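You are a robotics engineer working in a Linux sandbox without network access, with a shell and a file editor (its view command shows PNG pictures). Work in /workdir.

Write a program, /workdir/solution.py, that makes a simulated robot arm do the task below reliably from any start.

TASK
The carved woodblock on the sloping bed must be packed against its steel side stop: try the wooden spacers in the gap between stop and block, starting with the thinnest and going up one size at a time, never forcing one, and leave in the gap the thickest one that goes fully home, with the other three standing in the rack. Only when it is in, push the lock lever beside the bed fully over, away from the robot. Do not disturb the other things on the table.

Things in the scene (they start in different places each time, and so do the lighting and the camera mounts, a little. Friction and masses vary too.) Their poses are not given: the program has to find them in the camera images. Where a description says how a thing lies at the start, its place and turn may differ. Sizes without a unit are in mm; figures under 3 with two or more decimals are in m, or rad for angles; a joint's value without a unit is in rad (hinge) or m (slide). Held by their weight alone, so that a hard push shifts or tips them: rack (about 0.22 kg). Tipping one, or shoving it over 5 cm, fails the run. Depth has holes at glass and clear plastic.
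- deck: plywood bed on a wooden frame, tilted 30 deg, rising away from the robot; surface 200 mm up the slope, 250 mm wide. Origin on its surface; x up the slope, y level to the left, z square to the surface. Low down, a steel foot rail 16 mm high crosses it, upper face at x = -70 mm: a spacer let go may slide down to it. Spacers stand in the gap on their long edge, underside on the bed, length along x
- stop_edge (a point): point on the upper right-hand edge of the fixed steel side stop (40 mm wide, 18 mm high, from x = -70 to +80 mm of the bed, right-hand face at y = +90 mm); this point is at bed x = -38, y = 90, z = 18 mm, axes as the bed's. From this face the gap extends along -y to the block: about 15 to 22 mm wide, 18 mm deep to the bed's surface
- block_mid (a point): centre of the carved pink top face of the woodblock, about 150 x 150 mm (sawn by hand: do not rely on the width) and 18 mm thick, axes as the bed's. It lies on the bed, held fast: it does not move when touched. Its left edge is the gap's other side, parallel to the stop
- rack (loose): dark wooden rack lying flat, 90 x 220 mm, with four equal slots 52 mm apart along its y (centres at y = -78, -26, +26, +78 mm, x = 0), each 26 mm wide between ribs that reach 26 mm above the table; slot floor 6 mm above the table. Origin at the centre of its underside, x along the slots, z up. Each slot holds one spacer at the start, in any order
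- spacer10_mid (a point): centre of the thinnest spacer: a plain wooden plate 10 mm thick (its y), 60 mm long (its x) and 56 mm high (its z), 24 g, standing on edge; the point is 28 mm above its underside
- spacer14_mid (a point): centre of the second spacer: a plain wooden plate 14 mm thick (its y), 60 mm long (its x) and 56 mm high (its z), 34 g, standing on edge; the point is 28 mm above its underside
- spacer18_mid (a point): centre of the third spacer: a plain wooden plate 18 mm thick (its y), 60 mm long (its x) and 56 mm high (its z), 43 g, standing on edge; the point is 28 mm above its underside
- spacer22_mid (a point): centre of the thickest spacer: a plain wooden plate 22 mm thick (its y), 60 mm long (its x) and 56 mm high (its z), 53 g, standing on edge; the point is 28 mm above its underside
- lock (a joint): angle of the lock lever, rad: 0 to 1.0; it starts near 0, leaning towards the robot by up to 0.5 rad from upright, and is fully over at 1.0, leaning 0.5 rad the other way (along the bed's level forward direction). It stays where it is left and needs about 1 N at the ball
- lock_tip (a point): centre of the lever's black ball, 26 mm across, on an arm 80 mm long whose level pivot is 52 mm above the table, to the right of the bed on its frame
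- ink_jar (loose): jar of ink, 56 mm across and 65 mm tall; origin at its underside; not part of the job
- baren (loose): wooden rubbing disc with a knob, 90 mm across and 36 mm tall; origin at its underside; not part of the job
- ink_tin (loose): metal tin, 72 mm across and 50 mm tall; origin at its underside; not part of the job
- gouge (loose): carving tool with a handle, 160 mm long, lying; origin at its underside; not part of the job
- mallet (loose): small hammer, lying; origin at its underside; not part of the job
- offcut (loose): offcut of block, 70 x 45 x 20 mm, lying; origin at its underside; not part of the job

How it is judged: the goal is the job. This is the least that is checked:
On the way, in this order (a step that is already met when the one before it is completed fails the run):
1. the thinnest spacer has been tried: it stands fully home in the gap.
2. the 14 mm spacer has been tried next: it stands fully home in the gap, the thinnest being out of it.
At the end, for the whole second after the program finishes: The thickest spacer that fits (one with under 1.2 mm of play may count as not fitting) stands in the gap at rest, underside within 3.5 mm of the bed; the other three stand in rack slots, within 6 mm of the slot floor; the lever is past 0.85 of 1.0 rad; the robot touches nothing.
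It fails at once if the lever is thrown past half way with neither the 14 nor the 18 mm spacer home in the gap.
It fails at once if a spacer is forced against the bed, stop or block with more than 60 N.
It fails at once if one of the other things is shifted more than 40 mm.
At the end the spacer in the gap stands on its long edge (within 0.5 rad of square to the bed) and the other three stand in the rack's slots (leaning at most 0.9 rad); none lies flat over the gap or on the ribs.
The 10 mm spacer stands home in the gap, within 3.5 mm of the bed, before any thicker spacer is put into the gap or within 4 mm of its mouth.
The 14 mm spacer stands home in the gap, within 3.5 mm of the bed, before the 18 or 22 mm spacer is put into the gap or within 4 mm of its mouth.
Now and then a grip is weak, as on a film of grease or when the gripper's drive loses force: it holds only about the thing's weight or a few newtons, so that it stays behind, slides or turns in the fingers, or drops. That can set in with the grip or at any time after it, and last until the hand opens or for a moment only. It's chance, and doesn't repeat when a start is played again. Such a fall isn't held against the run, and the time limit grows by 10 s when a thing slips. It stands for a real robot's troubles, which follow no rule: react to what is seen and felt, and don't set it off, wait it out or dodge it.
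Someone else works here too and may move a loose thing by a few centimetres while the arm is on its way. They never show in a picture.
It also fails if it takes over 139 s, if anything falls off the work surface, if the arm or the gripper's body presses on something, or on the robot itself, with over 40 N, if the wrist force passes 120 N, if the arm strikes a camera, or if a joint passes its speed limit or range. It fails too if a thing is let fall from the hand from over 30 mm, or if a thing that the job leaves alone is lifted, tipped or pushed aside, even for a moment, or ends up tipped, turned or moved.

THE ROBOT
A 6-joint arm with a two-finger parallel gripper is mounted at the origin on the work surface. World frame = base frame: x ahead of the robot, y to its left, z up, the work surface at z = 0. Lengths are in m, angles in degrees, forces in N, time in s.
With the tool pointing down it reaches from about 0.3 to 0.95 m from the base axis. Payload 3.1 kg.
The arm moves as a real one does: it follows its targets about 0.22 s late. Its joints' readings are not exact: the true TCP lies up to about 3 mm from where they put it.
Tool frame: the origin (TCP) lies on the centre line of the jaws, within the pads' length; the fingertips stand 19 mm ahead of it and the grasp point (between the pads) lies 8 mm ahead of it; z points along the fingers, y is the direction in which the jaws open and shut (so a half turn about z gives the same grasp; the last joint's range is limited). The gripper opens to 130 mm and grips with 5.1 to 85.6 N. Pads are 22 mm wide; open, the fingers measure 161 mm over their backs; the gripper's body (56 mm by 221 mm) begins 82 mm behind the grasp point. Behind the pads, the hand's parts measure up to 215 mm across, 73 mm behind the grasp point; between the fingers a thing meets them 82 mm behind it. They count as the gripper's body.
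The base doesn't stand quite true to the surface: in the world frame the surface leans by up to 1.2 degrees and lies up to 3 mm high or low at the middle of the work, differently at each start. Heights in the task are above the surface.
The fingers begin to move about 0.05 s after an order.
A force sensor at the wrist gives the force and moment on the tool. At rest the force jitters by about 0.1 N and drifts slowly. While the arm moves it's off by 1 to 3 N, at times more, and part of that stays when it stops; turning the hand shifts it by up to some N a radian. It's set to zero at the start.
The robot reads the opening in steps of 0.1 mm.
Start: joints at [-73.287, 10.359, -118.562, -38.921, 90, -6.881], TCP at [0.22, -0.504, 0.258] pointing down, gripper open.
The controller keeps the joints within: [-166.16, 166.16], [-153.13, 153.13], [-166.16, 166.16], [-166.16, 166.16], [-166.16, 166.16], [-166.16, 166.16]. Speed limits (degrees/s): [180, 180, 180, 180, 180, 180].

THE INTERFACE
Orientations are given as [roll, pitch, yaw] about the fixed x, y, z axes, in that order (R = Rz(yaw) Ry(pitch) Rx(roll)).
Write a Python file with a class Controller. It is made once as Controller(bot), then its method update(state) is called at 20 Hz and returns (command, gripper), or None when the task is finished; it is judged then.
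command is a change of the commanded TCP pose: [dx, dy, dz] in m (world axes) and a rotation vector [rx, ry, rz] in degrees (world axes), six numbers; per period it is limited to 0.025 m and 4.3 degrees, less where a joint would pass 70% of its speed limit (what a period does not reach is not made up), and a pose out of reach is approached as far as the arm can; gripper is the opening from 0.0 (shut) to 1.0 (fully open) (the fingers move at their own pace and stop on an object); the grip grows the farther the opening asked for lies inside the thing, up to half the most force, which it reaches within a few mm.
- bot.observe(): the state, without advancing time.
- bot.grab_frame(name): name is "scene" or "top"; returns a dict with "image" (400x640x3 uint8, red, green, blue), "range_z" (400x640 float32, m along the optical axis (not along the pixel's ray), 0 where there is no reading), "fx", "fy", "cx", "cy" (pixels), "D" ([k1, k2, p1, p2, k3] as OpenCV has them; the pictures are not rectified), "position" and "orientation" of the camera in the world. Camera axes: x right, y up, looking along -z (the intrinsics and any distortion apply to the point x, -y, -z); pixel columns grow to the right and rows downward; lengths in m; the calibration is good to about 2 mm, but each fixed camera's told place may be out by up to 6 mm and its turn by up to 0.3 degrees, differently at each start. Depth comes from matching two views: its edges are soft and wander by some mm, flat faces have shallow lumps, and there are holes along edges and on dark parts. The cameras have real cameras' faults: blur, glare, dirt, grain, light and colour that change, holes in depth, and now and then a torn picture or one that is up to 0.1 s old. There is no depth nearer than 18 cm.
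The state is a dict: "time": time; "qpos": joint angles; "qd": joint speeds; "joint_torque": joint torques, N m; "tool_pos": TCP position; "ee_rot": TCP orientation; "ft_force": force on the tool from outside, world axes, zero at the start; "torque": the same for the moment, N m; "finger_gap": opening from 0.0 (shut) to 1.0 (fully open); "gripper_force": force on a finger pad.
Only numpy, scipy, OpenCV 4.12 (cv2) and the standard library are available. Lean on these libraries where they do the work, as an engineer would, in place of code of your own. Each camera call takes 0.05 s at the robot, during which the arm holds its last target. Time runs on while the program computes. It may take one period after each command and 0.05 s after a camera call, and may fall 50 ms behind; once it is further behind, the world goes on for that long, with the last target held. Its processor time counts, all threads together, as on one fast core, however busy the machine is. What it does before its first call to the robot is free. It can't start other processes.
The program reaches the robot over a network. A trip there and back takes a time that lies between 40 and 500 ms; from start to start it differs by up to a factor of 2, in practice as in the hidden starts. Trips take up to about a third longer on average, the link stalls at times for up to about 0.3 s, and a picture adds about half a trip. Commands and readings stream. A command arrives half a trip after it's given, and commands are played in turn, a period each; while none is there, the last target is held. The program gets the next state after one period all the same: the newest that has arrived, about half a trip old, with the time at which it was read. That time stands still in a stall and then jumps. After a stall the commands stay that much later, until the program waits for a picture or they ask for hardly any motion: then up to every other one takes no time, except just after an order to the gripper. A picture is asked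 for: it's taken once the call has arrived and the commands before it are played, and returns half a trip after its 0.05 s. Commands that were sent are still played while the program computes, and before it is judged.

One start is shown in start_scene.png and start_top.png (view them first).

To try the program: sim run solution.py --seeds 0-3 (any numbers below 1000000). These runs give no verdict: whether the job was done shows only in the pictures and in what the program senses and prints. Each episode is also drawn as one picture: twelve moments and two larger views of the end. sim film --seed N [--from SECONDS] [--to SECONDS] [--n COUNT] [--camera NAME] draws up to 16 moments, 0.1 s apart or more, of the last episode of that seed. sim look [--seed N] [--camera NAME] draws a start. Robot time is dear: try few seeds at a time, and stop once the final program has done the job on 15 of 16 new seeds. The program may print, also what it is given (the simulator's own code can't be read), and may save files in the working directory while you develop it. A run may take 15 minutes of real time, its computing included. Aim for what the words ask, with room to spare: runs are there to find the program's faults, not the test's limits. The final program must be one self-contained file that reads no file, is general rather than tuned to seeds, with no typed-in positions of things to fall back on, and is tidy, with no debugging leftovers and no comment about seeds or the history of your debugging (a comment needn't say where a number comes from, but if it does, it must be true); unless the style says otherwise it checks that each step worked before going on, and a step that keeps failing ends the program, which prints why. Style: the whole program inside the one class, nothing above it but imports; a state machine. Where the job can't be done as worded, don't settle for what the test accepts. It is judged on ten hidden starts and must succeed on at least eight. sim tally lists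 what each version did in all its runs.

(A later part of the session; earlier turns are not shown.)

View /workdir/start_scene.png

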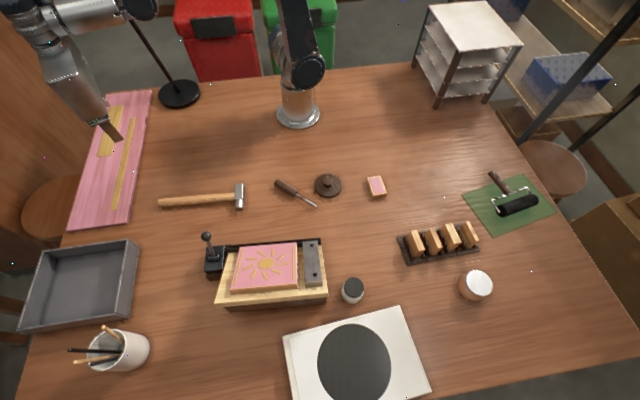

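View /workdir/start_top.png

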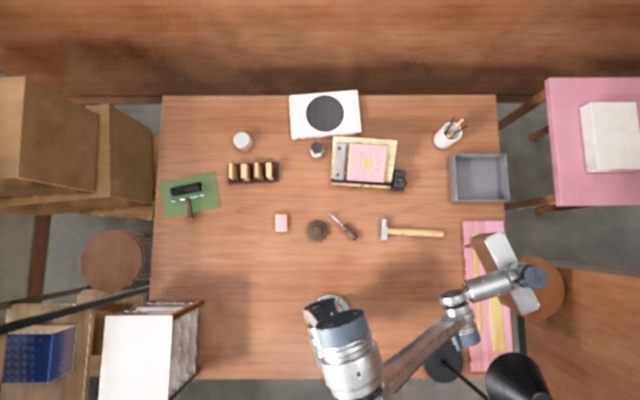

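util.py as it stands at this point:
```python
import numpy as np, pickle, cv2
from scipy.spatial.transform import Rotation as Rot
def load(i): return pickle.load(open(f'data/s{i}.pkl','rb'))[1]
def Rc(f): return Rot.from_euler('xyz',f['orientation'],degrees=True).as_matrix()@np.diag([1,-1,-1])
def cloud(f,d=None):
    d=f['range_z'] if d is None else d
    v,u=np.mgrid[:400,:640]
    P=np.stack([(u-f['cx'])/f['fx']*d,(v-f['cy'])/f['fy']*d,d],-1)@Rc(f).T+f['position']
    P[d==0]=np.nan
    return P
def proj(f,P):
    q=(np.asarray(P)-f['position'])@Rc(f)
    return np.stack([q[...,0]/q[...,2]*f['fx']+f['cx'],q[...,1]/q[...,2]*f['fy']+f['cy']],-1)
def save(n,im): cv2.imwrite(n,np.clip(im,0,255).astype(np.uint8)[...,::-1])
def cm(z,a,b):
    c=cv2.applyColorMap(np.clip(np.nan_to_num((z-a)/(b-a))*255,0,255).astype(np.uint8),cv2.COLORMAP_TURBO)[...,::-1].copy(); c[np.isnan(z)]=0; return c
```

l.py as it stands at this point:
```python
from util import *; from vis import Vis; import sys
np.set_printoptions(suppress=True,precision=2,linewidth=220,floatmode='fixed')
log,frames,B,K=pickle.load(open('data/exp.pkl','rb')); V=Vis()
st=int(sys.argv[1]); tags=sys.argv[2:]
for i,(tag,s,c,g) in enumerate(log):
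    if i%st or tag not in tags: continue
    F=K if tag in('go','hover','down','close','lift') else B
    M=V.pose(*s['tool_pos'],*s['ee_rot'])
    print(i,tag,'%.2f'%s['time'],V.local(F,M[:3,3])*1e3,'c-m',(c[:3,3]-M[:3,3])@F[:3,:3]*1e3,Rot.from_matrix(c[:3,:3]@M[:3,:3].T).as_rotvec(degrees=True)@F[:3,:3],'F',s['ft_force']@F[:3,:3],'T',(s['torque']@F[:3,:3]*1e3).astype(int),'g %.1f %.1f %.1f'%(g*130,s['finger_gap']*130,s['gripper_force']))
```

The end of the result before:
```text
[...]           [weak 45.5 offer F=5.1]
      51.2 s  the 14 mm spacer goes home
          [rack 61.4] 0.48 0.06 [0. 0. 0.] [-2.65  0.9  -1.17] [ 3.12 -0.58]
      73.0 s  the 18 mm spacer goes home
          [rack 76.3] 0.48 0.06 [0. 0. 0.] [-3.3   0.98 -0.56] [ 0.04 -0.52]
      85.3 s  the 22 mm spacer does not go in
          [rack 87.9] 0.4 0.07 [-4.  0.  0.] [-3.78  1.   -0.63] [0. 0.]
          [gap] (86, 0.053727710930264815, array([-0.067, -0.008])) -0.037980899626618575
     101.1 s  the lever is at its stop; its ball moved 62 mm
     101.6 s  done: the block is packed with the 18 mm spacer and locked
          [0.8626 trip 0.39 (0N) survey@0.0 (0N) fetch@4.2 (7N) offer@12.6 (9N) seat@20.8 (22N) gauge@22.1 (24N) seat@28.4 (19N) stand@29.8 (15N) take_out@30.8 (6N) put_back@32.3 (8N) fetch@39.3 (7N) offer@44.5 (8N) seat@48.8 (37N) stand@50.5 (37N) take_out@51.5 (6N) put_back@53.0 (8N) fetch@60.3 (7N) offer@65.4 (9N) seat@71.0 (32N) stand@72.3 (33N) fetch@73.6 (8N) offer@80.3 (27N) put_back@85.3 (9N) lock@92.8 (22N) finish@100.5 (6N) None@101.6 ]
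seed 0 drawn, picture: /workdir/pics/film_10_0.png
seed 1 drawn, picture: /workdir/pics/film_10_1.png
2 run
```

View /workdir/pics/film_10_1.png

```bash
cd /workdir; cat > l.py <<'E'
from util import *; from full import Controller as V; import sys
np.set_printoptions(suppress=True,precision=1,linewidth=220,floatmode='fixed')
d=pickle.load(open(f'data/r{sys.argv[1]}.pkl','rb')); st=int(sys.argv[2])
B=d['bed']@V.pose(0,d['gap_y'],.047); K=d['table']@V.pose(*d['rack_seen'][:2],.053,yaw=d['rack_seen'][2])
for a,b in zip(sys.argv[3::2],sys.argv[4::2]):
  for i,(tag,s,c,g) in enumerate(d['log']):
    if i%st or not float(a)<=s['time']<=float(b): continue
    F=K if tag in('fetch','put_back') else np.eye(4) if tag in ('lock','search','retrieve','upend') else B
    print(tag,'%.2f'%s['time'],'%.1f %.2f %.1f'%tuple(V.local(F,s['tool_pos'])*1e3),'c',V.local(F,c[:3,3])*1e3,'F',s['ft_force']@F[:3,:3],'g %.1f %.1f %.1f'%(g*130,s['finger_gap']*130,s['gripper_force']))
  print()
E
python3 l.py 8626 3 19.5 30.5 47 51 68 73 83 85.6
```

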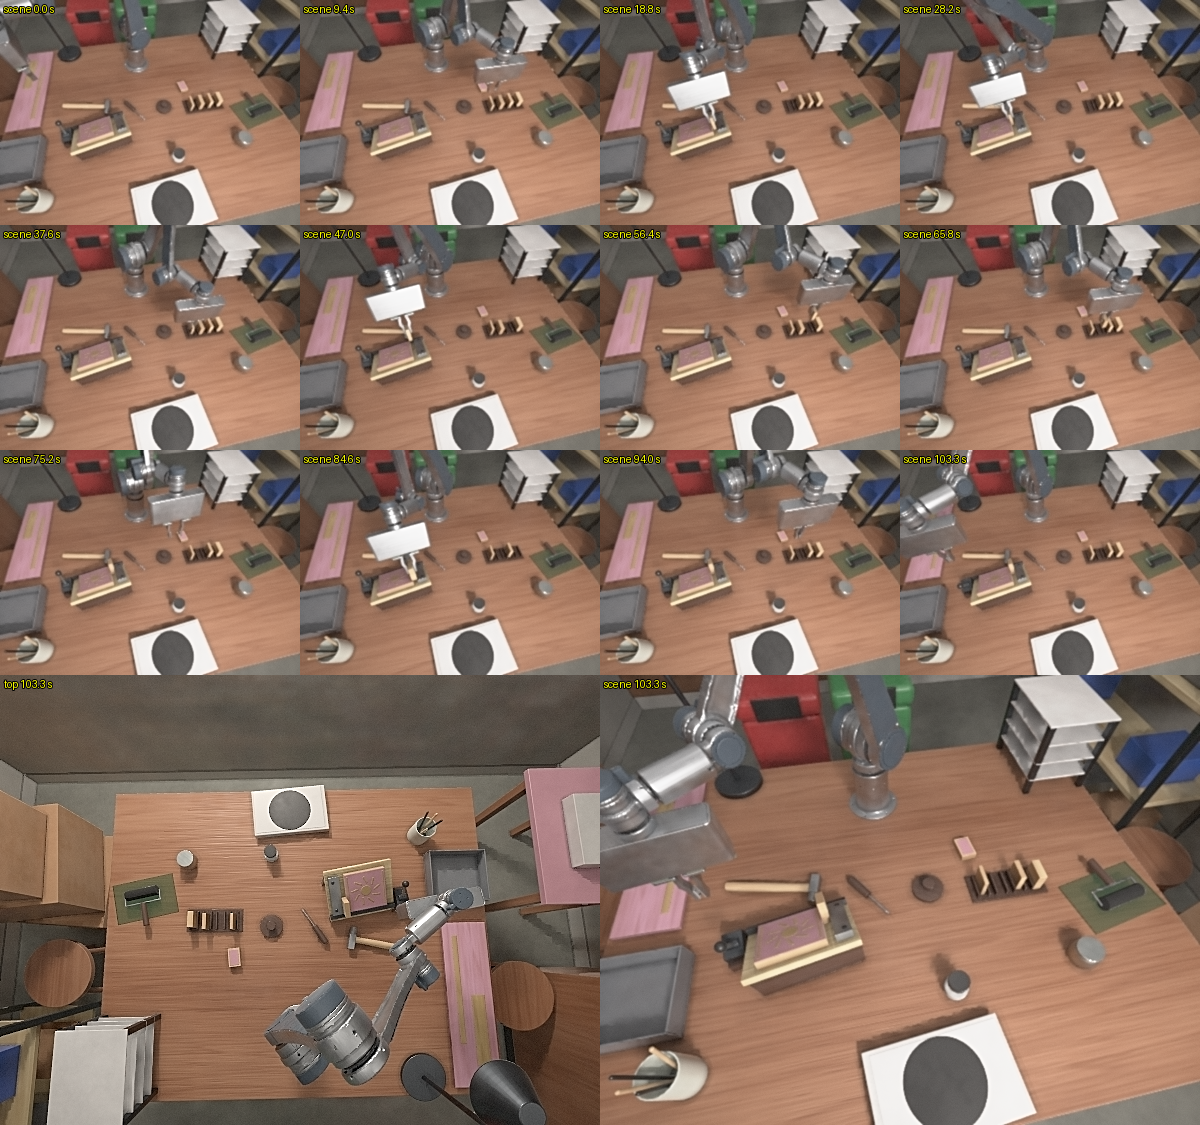

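```text
offer 19.56 40.0 0.42 16.6 c [40.0  0.5 16.0] F [1.0 5.3 1.4] g 9.6 9.9 13.4
offer 19.69 40.0 0.49 16.5 c [40.0  0.5 15.5] F [1.1 5.2 1.6] g 9.6 9.9 13.4
offer 19.86 40.0 0.52 16.5 c [40.0  0.5 15.0] F [1.1 5.3 1.5] g 9.6 9.9 13.4
offer 20.01 40.0 0.52 16.4 c [40.0  0.5 14.5] F [1.0 5.4 1.4] g 9.6 9.9 13.4
offer 20.16 40.0 0.51 16.1 c [40.0  0.5 14.5] F [1.0 5.5 1.6] g 9.6 9.9 13.4
offer 20.31 40.0 0.50 15.6 c [40.0  0.5 14.5] F [0.9 5.3 1.4] g 9.6 9.9 13.4
offer 20.46 40.0 0.49 15.2 c [40.0  0.5 14.5] F [1.0 5.4 1.2] g 9.6 9.9 13.4
offer 20.61 40.0 0.49 14.7 c [40.0  0.5 14.5] F [0.9 5.2 1.4] g 9.6 9.9 13.4
offer 20.75 40.0 0.49 14.5 c [40.0  0.5 14.5] F [1.0 5.2 1.5] g 9.6 9.9 13.4
seat 20.91 40.0 0.49 14.5 c [40.0  0.5  9.8] F [0.9 5.2 1.5] g 9.6 9.9 13.4
seat 21.06 40.0 0.49 14.5 c [40.0  0.5  3.0] F [1.0 5.3 1.6] g 9.6 9.9 13.4
seat 21.21 40.0 0.49 14.5 c [40.0  0.5 -0.6] F [1.1 5.2 1.6] g 9.6 9.9 13.4
seat 21.36 40.1 0.49 14.2 c [40.0  0.5 -1.5] F [1.0 5.3 1.6] g 9.6 9.9 13.4
seat 21.51 40.1 0.42 11.0 c [40.0  0.5 -1.5] F [0.5 5.5 1.4] g 9.6 9.9 13.4
seat 21.66 40.0 0.47 5.3 c [40.0  0.5 -1.5] F [1.2 5.6 1.6] g 9.6 9.9 13.4
seat 21.81 39.9 0.50 1.0 c [40.0  0.5 -1.5] F [1.3 5.5 1.7] g 9.6 9.9 13.4
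seat 21.96 40.3 0.24 0.1 c [40.0  0.5 -1.5] F [-2.0  7.8 14.6] g 9.6 9.9 13.4
gauge 22.11 40.3 0.15 0.0 c [40.0  0.5 -0.8] F [-3.9  9.6 18.9] g 0.0 9.9 13.4
gauge 22.26 40.4 0.14 0.0 c [40.0  0.5  3.0] F [-4.8 10.3 20.5] g 0.0 9.9 13.4
gauge 22.41 40.4 0.14 0.0 c [40.0  1.4  3.0] F [-5.1 10.4 20.9] g 0.0 9.9 13.4
gauge 22.54 40.4 0.14 0.0 c [40.0  2.3  3.0] F [-5.0 10.5 21.0] g 0.0 9.9 13.4
gauge 22.71 40.5 0.03 0.1 c [40.0  3.2  3.0] F [-0.7  6.1  9.9] g 0.0 9.8 42.8
gauge 22.86 40.6 0.49 0.9 c [40.0  4.1  3.0] F [1.6 5.8 1.5] g 0.0 9.8 42.8
gauge 23.00 40.9 0.79 2.1 c [40.0  5.0  3.0] F [1.3 5.6 1.7] g 0.0 9.8 42.8
gauge 23.16 40.2 1.66 2.6 c [40.0  5.9  3.0] F [1.1 5.3 1.5] g 0.0 9.8 42.8
gauge 23.31 39.5 2.44 2.6 c [40.0  6.8  3.0] F [1.1 5.3 1.6] g 0.0 9.8 42.8
gauge 23.46 39.7 3.47 2.9 c [40.0  7.7  3.0] F [1.1 5.5 1.5] g 0.0 9.8 42.8
gauge 23.61 40.0 4.21 3.2 c [40.0  8.6  3.0] F [1.0 4.0 1.1] g 0.0 9.8 42.8
gauge 23.76 40.1 4.39 3.6 c [40.0  6.6  3.0] F [0.9 0.8 0.4] g 0.0 9.8 42.8
gauge 23.91 40.2 4.51 4.0 c [40.0  2.2  3.0] F [ 0.7 -2.2 -0.4] g 0.0 9.8 42.8
gauge 24.05 40.3 4.60 4.4 c [31.6  2.2  3.0] F [ 0.6 -4.0 -0.8] g 0.0 9.8 42.8
gauge 24.21 40.3 4.70 4.7 c [14.7  2.1  3.0] F [ 0.7 -6.0 -1.1] g 0.0 9.8 42.8
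gauge 24.36 40.3 4.64 4.7 c [-2.1  2.1  3.0] F [ 1.6 -3.3  0.7] g 0.0 9.8 42.8
gauge 24.50 39.8 4.34 4.0 c [-19.0   2.1   3.0] F [1.6 2.7 1.0] g 0.0 9.8 42.8
gauge 24.66 34.5 4.10 3.1 c [-31.6   2.1   3.0] F [1.7 5.2 1.0] g 0.0 9.8 42.8
gauge 24.81 20.7 3.83 2.6 c [-33.0   2.7   3.0] F [1.7 5.6 0.8] g 0.0 9.8 42.8
gauge 24.96 4.5 3.50 2.4 c [-33.0   3.6   3.0] F [0.9 5.1 0.6] g 0.0 9.8 42.8
gauge 25.11 -12.4 2.99 2.4 c [-33.0   4.5   3.0] F [1.8 5.3 1.8] g 0.0 9.8 42.8
gauge 25.25 -25.5 2.37 2.5 c [-33.0   5.4   3.0] F [0.4 5.2 1.7] g 0.0 9.8 42.8
gauge 25.40 -30.9 2.67 2.8 c [-33.0   6.3   3.0] F [0.8 5.4 1.6] g 0.0 9.8 42.8
gauge 25.56 -31.0 1.78 2.8 c [-33.0   7.2   3.0] F [1.8 4.4 0.8] g 0.0 9.8 42.8
gauge 25.71 -32.1 3.15 3.0 c [-33.0   8.1   3.0] F [1.3 5.4 1.1] g 0.0 9.8 42.8
gauge 25.86 -32.8 4.19 3.2 c [-33.0   9.0   3.0] F [1.5 5.5 0.9] g 0.0 9.8 42.8
gauge 26.01 -32.9 4.38 3.4 c [-33.0   7.0   3.0] F [1.7 0.5 0.4] g 0.0 9.8 42.8
gauge 26.16 -32.9 4.50 3.5 c [-33.0   0.9   3.0] F [ 1.7 -3.1 -0.5] g 0.0 9.8 42.8
gauge 26.31 -32.9 4.60 3.6 c [-33.0  -0.4   3.0] F [ 1.8 -5.4 -1.0] g 0.0 9.8 42.8
gauge 26.45 -33.0 4.69 3.8 c [-33.0  -1.3   3.0] F [ 1.7 -7.3 -1.3] g 0.0 9.8 42.9
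gauge 26.61 -33.1 4.61 3.8 c [-33.0  -2.2   3.0] F [ 3.1 -4.5  2.5] g 0.0 9.8 42.8
gauge 26.75 -33.8 4.11 2.7 c [-33.0  -3.1   3.0] F [0.8 4.8 1.7] g 0.0 9.8 42.8
gauge 26.91 -33.5 1.87 2.4 c [-33.0  -4.0   3.0] F [1.1 5.3 1.8] g 0.0 9.8 42.8
gauge 27.06 -33.1 -0.05 2.7 c [-33.0  -4.9   3.0] F [1.1 5.8 1.5] g 0.0 9.8 42.8
gauge 27.21 -33.0 -1.49 2.9 c [-33.0  -5.8   3.0] F [1.1 5.3 1.4] g 0.0 9.8 42.8
gauge 27.35 -33.0 -2.58 3.0 c [-33.0  -6.7   3.0] F [1.0 5.4 1.6] g 0.0 9.8 42.8
gauge 27.51 -33.0 -3.64 3.0 c [-33.0  -7.6   3.0] F [1.1 5.3 1.5] g 0.0 9.8 42.8
gauge 27.64 -33.0 -4.23 3.0 c [-33.0  -8.5   3.0] F [1.2 6.1 1.2] g 0.0 9.8 42.8
gauge 27.81 -33.7 -4.27 3.1 c [-33.0  -9.4   3.0] F [1.0 6.0 1.8] g 0.0 9.8 42.8
gauge 27.96 -33.6 -4.33 2.8 c [-33.0 -10.3   3.0] F [0.7 6.9 1.8] g 0.0 9.8 42.8
gauge 28.09 -32.8 -4.47 2.5 c [-33.0  -8.5   3.0] F [-0.1 11.0  2.3] g 0.0 9.8 42.8
gauge 28.26 -32.5 -4.61 2.4 c [-33.0  -2.1   3.0] F [-0.9 13.7  3.7] g 0.0 9.8 42.8
seat 28.41 -32.4 -4.70 2.3 c [-33.0   0.0   2.5] F [-0.7 16.0  4.1] g 9.6 9.8 42.8
seat 28.55 -32.3 -4.78 2.2 c [-33.0   0.0  -0.5] F [-0.9 18.0  5.1] g 9.6 9.8 42.8
seat 28.69 -32.3 -4.76 2.2 c [-33.0  -0.0  -1.5] F [-1.9 17.1  3.0] g 9.6 9.8 42.8
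seat 28.85 -32.0 -4.31 3.2 c [-33.0  -0.0  -1.5] F [2.0 8.1 1.1] g 9.6 9.8 42.8
seat 29.01 -32.9 -3.25 3.3 c [-33.0  -0.0  -1.5] F [1.5 5.8 1.5] g 9.6 9.9 13.4
seat 29.16 -32.5 -2.66 0.8 c [-33.0  -0.0  -1.5] F [0.8 5.9 1.2] g 9.6 9.9 13.4
seat 29.31 -31.9 -2.94 0.1 c [-33.0  -0.0  -1.5] F [-0.1  4.0 12.8] g 9.6 9.9 13.5
seat 29.46 -31.9 -2.91 0.1 c [-33.0  -0.0  -1.5] F [-0.1  4.0 14.6] g 9.6 9.9 13.5
seat 29.61 -31.9 -2.90 0.1 c [-33.0  -0.0  -1.5] F [ 0.0  3.9 14.8] g 9.6 9.9 13.5
seat 29.76 -31.9 -2.90 0.1 c [-33.0  -0.0  -1.5] F [-0.1  3.9 14.7] g 9.6 9.9 13.5
stand 29.91 -31.9 -2.90 0.1 c [-33.0  -0.0  -0.0] F [ 0.1  3.9 14.8] g 9.6 9.9 13.5
stand 30.04 -31.9 -2.90 0.1 c [-33.0  -0.0  -0.0] F [ 0.1  3.9 14.7] g 29.0 9.9 13.5
stand 30.21 -31.9 -2.90 0.1 c [-33.0  -0.0  -0.0] F [-0.0  3.9 14.6] g 29.0 9.9 13.5
stand 30.36 -31.9 -2.90 0.1 c [-33.0  -0.0  -0.0] F [-0.0  3.9 14.7] g 29.0 9.9 13.5

offer 47.12 -33.4 -0.62 46.8 c [-33.0  -0.0  24.0] F [1.2 5.8 1.3] g 13.6 13.9 14.2
offer 47.27 -33.8 -1.20 33.8 c [-33.0  -0.0  24.0] F [1.2 5.8 1.4] g 13.6 13.9 14.2
offer 47.42 -33.6 -0.97 27.1 c [-33.0  -0.0  24.0] F [1.2 5.1 1.3] g 13.6 13.9 14.2
offer 47.57 -33.2 -0.50 25.1 c [-33.0  -0.0  24.0] F [1.2 5.2 1.4] g 13.6 13.9 14.2
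offer 47.72 -33.0 -0.16 24.4 c [-33.0  -0.0  23.3] F [1.1 5.4 1.5] g 13.6 13.9 14.2
offer 47.87 -33.0 0.00 24.1 c [-33.0  -0.0  19.1] F [1.1 5.4 1.6] g 13.6 13.9 14.2
offer 48.02 -33.0 0.05 24.0 c [-33.0   0.0  16.8] F [1.2 5.4 1.6] g 13.6 13.9 14.2
offer 48.17 -33.0 0.06 24.0 c [-33.0   0.0  16.5] F [1.2 5.4 1.4] g 13.6 13.9 14.2
offer 48.33 -32.9 0.03 23.2 c [-33.0   0.0  16.5] F [1.2 5.2 1.8] g 13.6 13.9 14.2
offer 48.48 -33.0 0.03 20.3 c [-33.0   0.0  16.5] F [1.1 5.3 1.8] g 13.6 13.9 14.2
offer 48.62 -33.0 0.06 17.8 c [-33.0   0.0  16.5] F [0.7 5.4 1.4] g 13.6 13.9 14.2
offer 48.77 -33.0 0.06 16.8 c [-33.0   0.0  16.5] F [1.1 5.5 1.5] g 13.6 13.9 14.2
seat 48.92 -33.0 0.03 16.6 c [-33.0   0.0  11.9] F [1.0 5.5 1.5] g 13.6 13.9 14.2
seat 49.08 -33.0 0.02 16.5 c [-33.0  -0.0   4.9] F [1.1 5.4 1.6] g 13.6 13.9 14.2
seat 49.23 -33.0 0.02 16.5 c [-33.0  -0.0   0.4] F [1.1 5.4 1.6] g 13.6 13.9 14.2
seat 49.38 -32.9 0.01 16.3 c [-33.0  -0.0  -1.5] F [1.0 5.3 1.6] g 13.6 13.9 14.2
seat 49.52 -32.9 -0.04 13.0 c [-33.0  -0.0  -1.5] F [1.1 5.1 1.7] g 13.6 13.9 14.2
seat 49.67 -33.0 -0.01 7.1 c [-33.0  -0.0  -1.5] F [0.4 4.8 1.2] g 13.6 13.9 14.2
seat 49.83 -33.1 -0.40 3.2 c [-33.0  -0.0  -1.5] F [-4.8  7.1 18.0] g 13.6 13.9 14.2
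seat 49.98 -32.8 -0.44 2.3 c [-33.0  -0.0  -1.5] F [-5.5 11.2 32.9] g 13.6 13.9 14.2
seat 50.12 -32.5 -0.44 1.6 c [-33.0  -0.0  -1.5] F [-4.7 11.6 32.7] g 13.6 13.9 14.1
seat 50.27 -32.5 -0.43 1.5 c [-33.0  -0.0  -1.5] F [-4.8 11.6 33.4] g 13.6 13.9 14.2
seat 50.42 -32.5 -0.44 1.5 c [-33.0  -0.0  -1.5] F [-5.3 11.9 34.0] g 13.6 13.9 14.2
stand 50.57 -32.5 -0.44 1.5 c [-33.0   0.0  -0.5] F [-5.2 11.9 34.2] g 13.6 13.9 14.2
stand 50.73 -32.4 -0.44 1.5 c [-33.0  -0.0  -0.0] F [-5.3 11.9 34.3] g 33.0 13.9 14.2
stand 50.86 -32.5 -0.44 1.5 c [-33.0  -0.0  -0.0] F [-5.3 12.0 34.2] g 33.0 13.9 14.2

offer 68.03 -34.1 -1.25 33.9 c [-33.0  -0.0  24.0] F [1.4 6.0 1.3] g 17.5 17.8 15.5
offer 68.18 -33.8 -1.05 27.2 c [-33.0  -0.0  24.0] F [1.5 5.6 1.5] g 17.5 17.8 15.5
offer 68.33 -33.3 -0.52 25.1 c [-33.0  -0.0  24.0] F [1.0 5.6 1.3] g 17.5 17.8 15.5
offer 68.48 -33.1 -0.15 24.4 c [-33.0  -0.0  24.0] F [1.1 5.4 1.2] g 17.5 17.8 15.5
offer 68.62 -33.0 0.01 24.1 c [-33.0  -0.0  20.3] F [1.1 5.3 1.4] g 17.5 17.8 15.5
offer 68.78 -33.0 0.07 24.0 c [-33.0  -0.0  17.4] F [0.9 5.2 1.6] g 17.5 17.8 15.5
offer 68.93 -33.0 0.08 24.0 c [-33.0   0.0  16.5] F [1.0 5.3 1.5] g 17.5 17.8 15.5
offer 69.08 -32.9 0.06 23.8 c [-33.0   0.0  16.5] F [1.0 5.2 1.7] g 17.5 17.8 15.5
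offer 69.23 -33.0 0.03 21.3 c [-33.0   0.0  16.5] F [1.0 5.7 1.5] g 17.5 17.8 15.5
offer 69.38 -33.0 0.05 18.5 c [-33.0   0.0  16.5] F [0.5 5.1 1.6] g 17.5 17.8 15.5
offer 69.53 -33.0 0.06 17.0 c [-33.0   0.0  16.5] F [0.8 5.5 1.5] g 17.5 17.8 15.5
offer 69.68 -33.0 0.04 16.6 c [-33.0   0.0  16.2] F [0.8 5.5 1.6] g 17.5 17.8 15.5
offer 69.83 -33.0 0.03 16.5 c [-33.0   0.0  15.7] F [0.8 5.3 1.4] g 17.5 17.8 15.5
offer 69.98 -33.0 0.02 16.5 c [-33.0   0.0  15.2] F [1.0 5.3 1.7] g 17.5 17.8 15.5
offer 70.13 -33.0 0.02 16.5 c [-33.0   0.0  14.7] F [1.0 5.2 1.5] g 17.5 17.8 15.5
offer 70.28 -33.0 0.04 16.3 c [-33.0   0.0  14.5] F [0.9 5.4 1.5] g 17.5 17.8 15.5
offer 70.43 -33.0 0.03 15.8 c [-33.0   0.0  14.5] F [1.0 5.4 1.5] g 17.5 17.8 15.5
offer 70.58 -33.0 0.03 15.4 c [-33.0   0.0  14.5] F [1.1 5.4 1.4] g 17.5 17.8 15.5
offer 70.73 -33.0 0.04 14.8 c [-33.0   0.0  14.5] F [0.9 5.3 1.3] g 17.5 17.8 15.5
offer 70.88 -33.0 0.04 14.6 c [-33.0   0.0  14.5] F [1.0 5.4 1.3] g 17.5 17.8 15.5
seat 71.03 -33.0 0.03 14.5 c [-33.0   0.0  12.1] F [0.9 5.3 1.4] g 17.5 17.8 15.5
seat 71.18 -33.0 0.03 14.5 c [-33.0   0.0   5.1] F [0.9 5.4 1.3] g 17.5 17.8 15.5
seat 71.33 -33.0 0.03 14.5 c [-33.0  -0.0   0.4] F [0.9 5.4 1.4] g 17.5 17.8 15.5
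seat 71.47 -33.0 0.03 14.5 c [-33.0  -0.0  -1.5] F [0.9 5.3 1.4] g 17.5 17.8 15.5
seat 71.63 -32.9 0.01 12.5 c [-33.0  -0.0  -1.5] F [1.8 5.8 1.9] g 17.5 17.8 15.5
seat 71.78 -33.0 -0.00 7.2 c [-33.0  -0.0  -1.5] F [0.9 5.1 1.9] g 17.5 17.8 15.5
seat 71.93 -32.9 -0.06 2.1 c [-33.0  -0.0  -1.5] F [1.5 5.5 1.5] g 17.5 17.8 15.5
seat 72.08 -32.6 -0.10 0.5 c [-33.0  -0.0  -1.5] F [-0.1  8.1 14.5] g 17.5 17.8 14.9
seat 72.23 -32.6 -0.11 0.5 c [-33.0  -0.0  -1.5] F [-5.1 13.1 26.3] g 17.5 17.8 14.8
stand 72.38 -32.5 -0.12 0.4 c [-33.0  -0.0  -0.0] F [-5.9 14.1 28.1] g 17.5 17.8 14.8
stand 72.53 -32.5 -0.12 0.4 c [-33.0  -0.0  -0.0] F [-6.1 14.3 28.7] g 37.0 17.8 14.8
stand 72.68 -32.5 -0.12 0.4 c [-33.0  -0.0  -0.0] F [-6.2 14.4 28.8] g 37.0 17.8 14.8
stand 72.83 -32.5 -0.12 0.4 c [-33.0  -0.0  -0.0] F [-6.3 14.5 28.8] g 37.0 17.8 14.8
stand 72.98 -31.4 -1.76 -0.8 c [-33.0  -0.0   1.7] F [0.7 6.2 1.1] g 37.0 32.4 0.0

offer 83.09 39.6 -0.36 37.5 c [40.0  0.0 24.0] F [0.5 5.4 1.4] g 21.5 21.9 16.9
offer 83.25 39.5 -0.41 27.9 c [40.0  0.0 24.0] F [1.2 5.2 0.8] g 21.5 21.9 16.9
offer 83.40 39.8 -0.18 25.0 c [40.0  0.0 24.0] F [0.7 5.4 1.1] g 21.5 21.9 16.9
offer 83.54 40.0 -0.04 24.4 c [40.0  0.0 24.0] F [0.7 5.4 1.5] g 21.5 21.9 16.9
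offer 83.70 40.1 0.03 24.1 c [40.0 -0.0 20.3] F [0.8 5.5 1.3] g 21.5 21.9 16.9
offer 83.85 40.1 0.05 24.1 c [40.0 -0.0 17.4] F [0.7 5.4 1.4] g 21.5 21.9 16.9
offer 84.00 40.0 0.05 24.0 c [40.0 -0.0 16.5] F [0.8 5.4 1.5] g 21.5 21.9 16.9
offer 84.15 40.1 0.03 23.8 c [40.0 -0.0 16.5] F [1.0 5.7 1.5] g 21.5 21.9 16.9
offer 84.29 40.0 0.01 21.5 c [40.0 -0.0 16.5] F [0.8 5.6 1.4] g 21.5 21.9 16.9
offer 84.45 40.2 -0.14 18.9 c [40.0 -0.0 16.5] F [-0.5  6.6 10.4] g 21.5 21.9 15.0
offer 84.59 40.7 -0.64 18.8 c [40.0 -0.0 16.5] F [-2.4  8.4 20.9] g 21.5 21.8 15.8
offer 84.75 40.9 -0.77 18.8 c [40.0 -0.0 17.2] F [-3.8  9.7 24.9] g 21.5 21.8 15.7
offer 84.90 40.9 -0.87 18.8 c [40.0  0.0 21.0] F [-3.5  9.4 24.5] g 21.5 21.8 15.7
offer 85.05 40.9 -0.87 18.8 c [40.0 -0.0 32.6] F [-3.4  9.6 24.7] g 0.0 21.8 15.7
offer 85.20 40.9 -0.87 18.8 c [40.0 -0.0 56.2] F [-3.6  9.6 24.7] g 0.0 21.8 15.7
put_back 85.34 94.0 -494.86 109.4 c [  70.8 -495.8  147.4] F [-11.3   4.9  14.2] g 0.0 21.8 15.9
put_back 85.50 93.1 -494.33 109.8 c [  65.6 -470.6  148.6] F [-0.6  5.7  0.6] g 0.0 21.7 42.8
```

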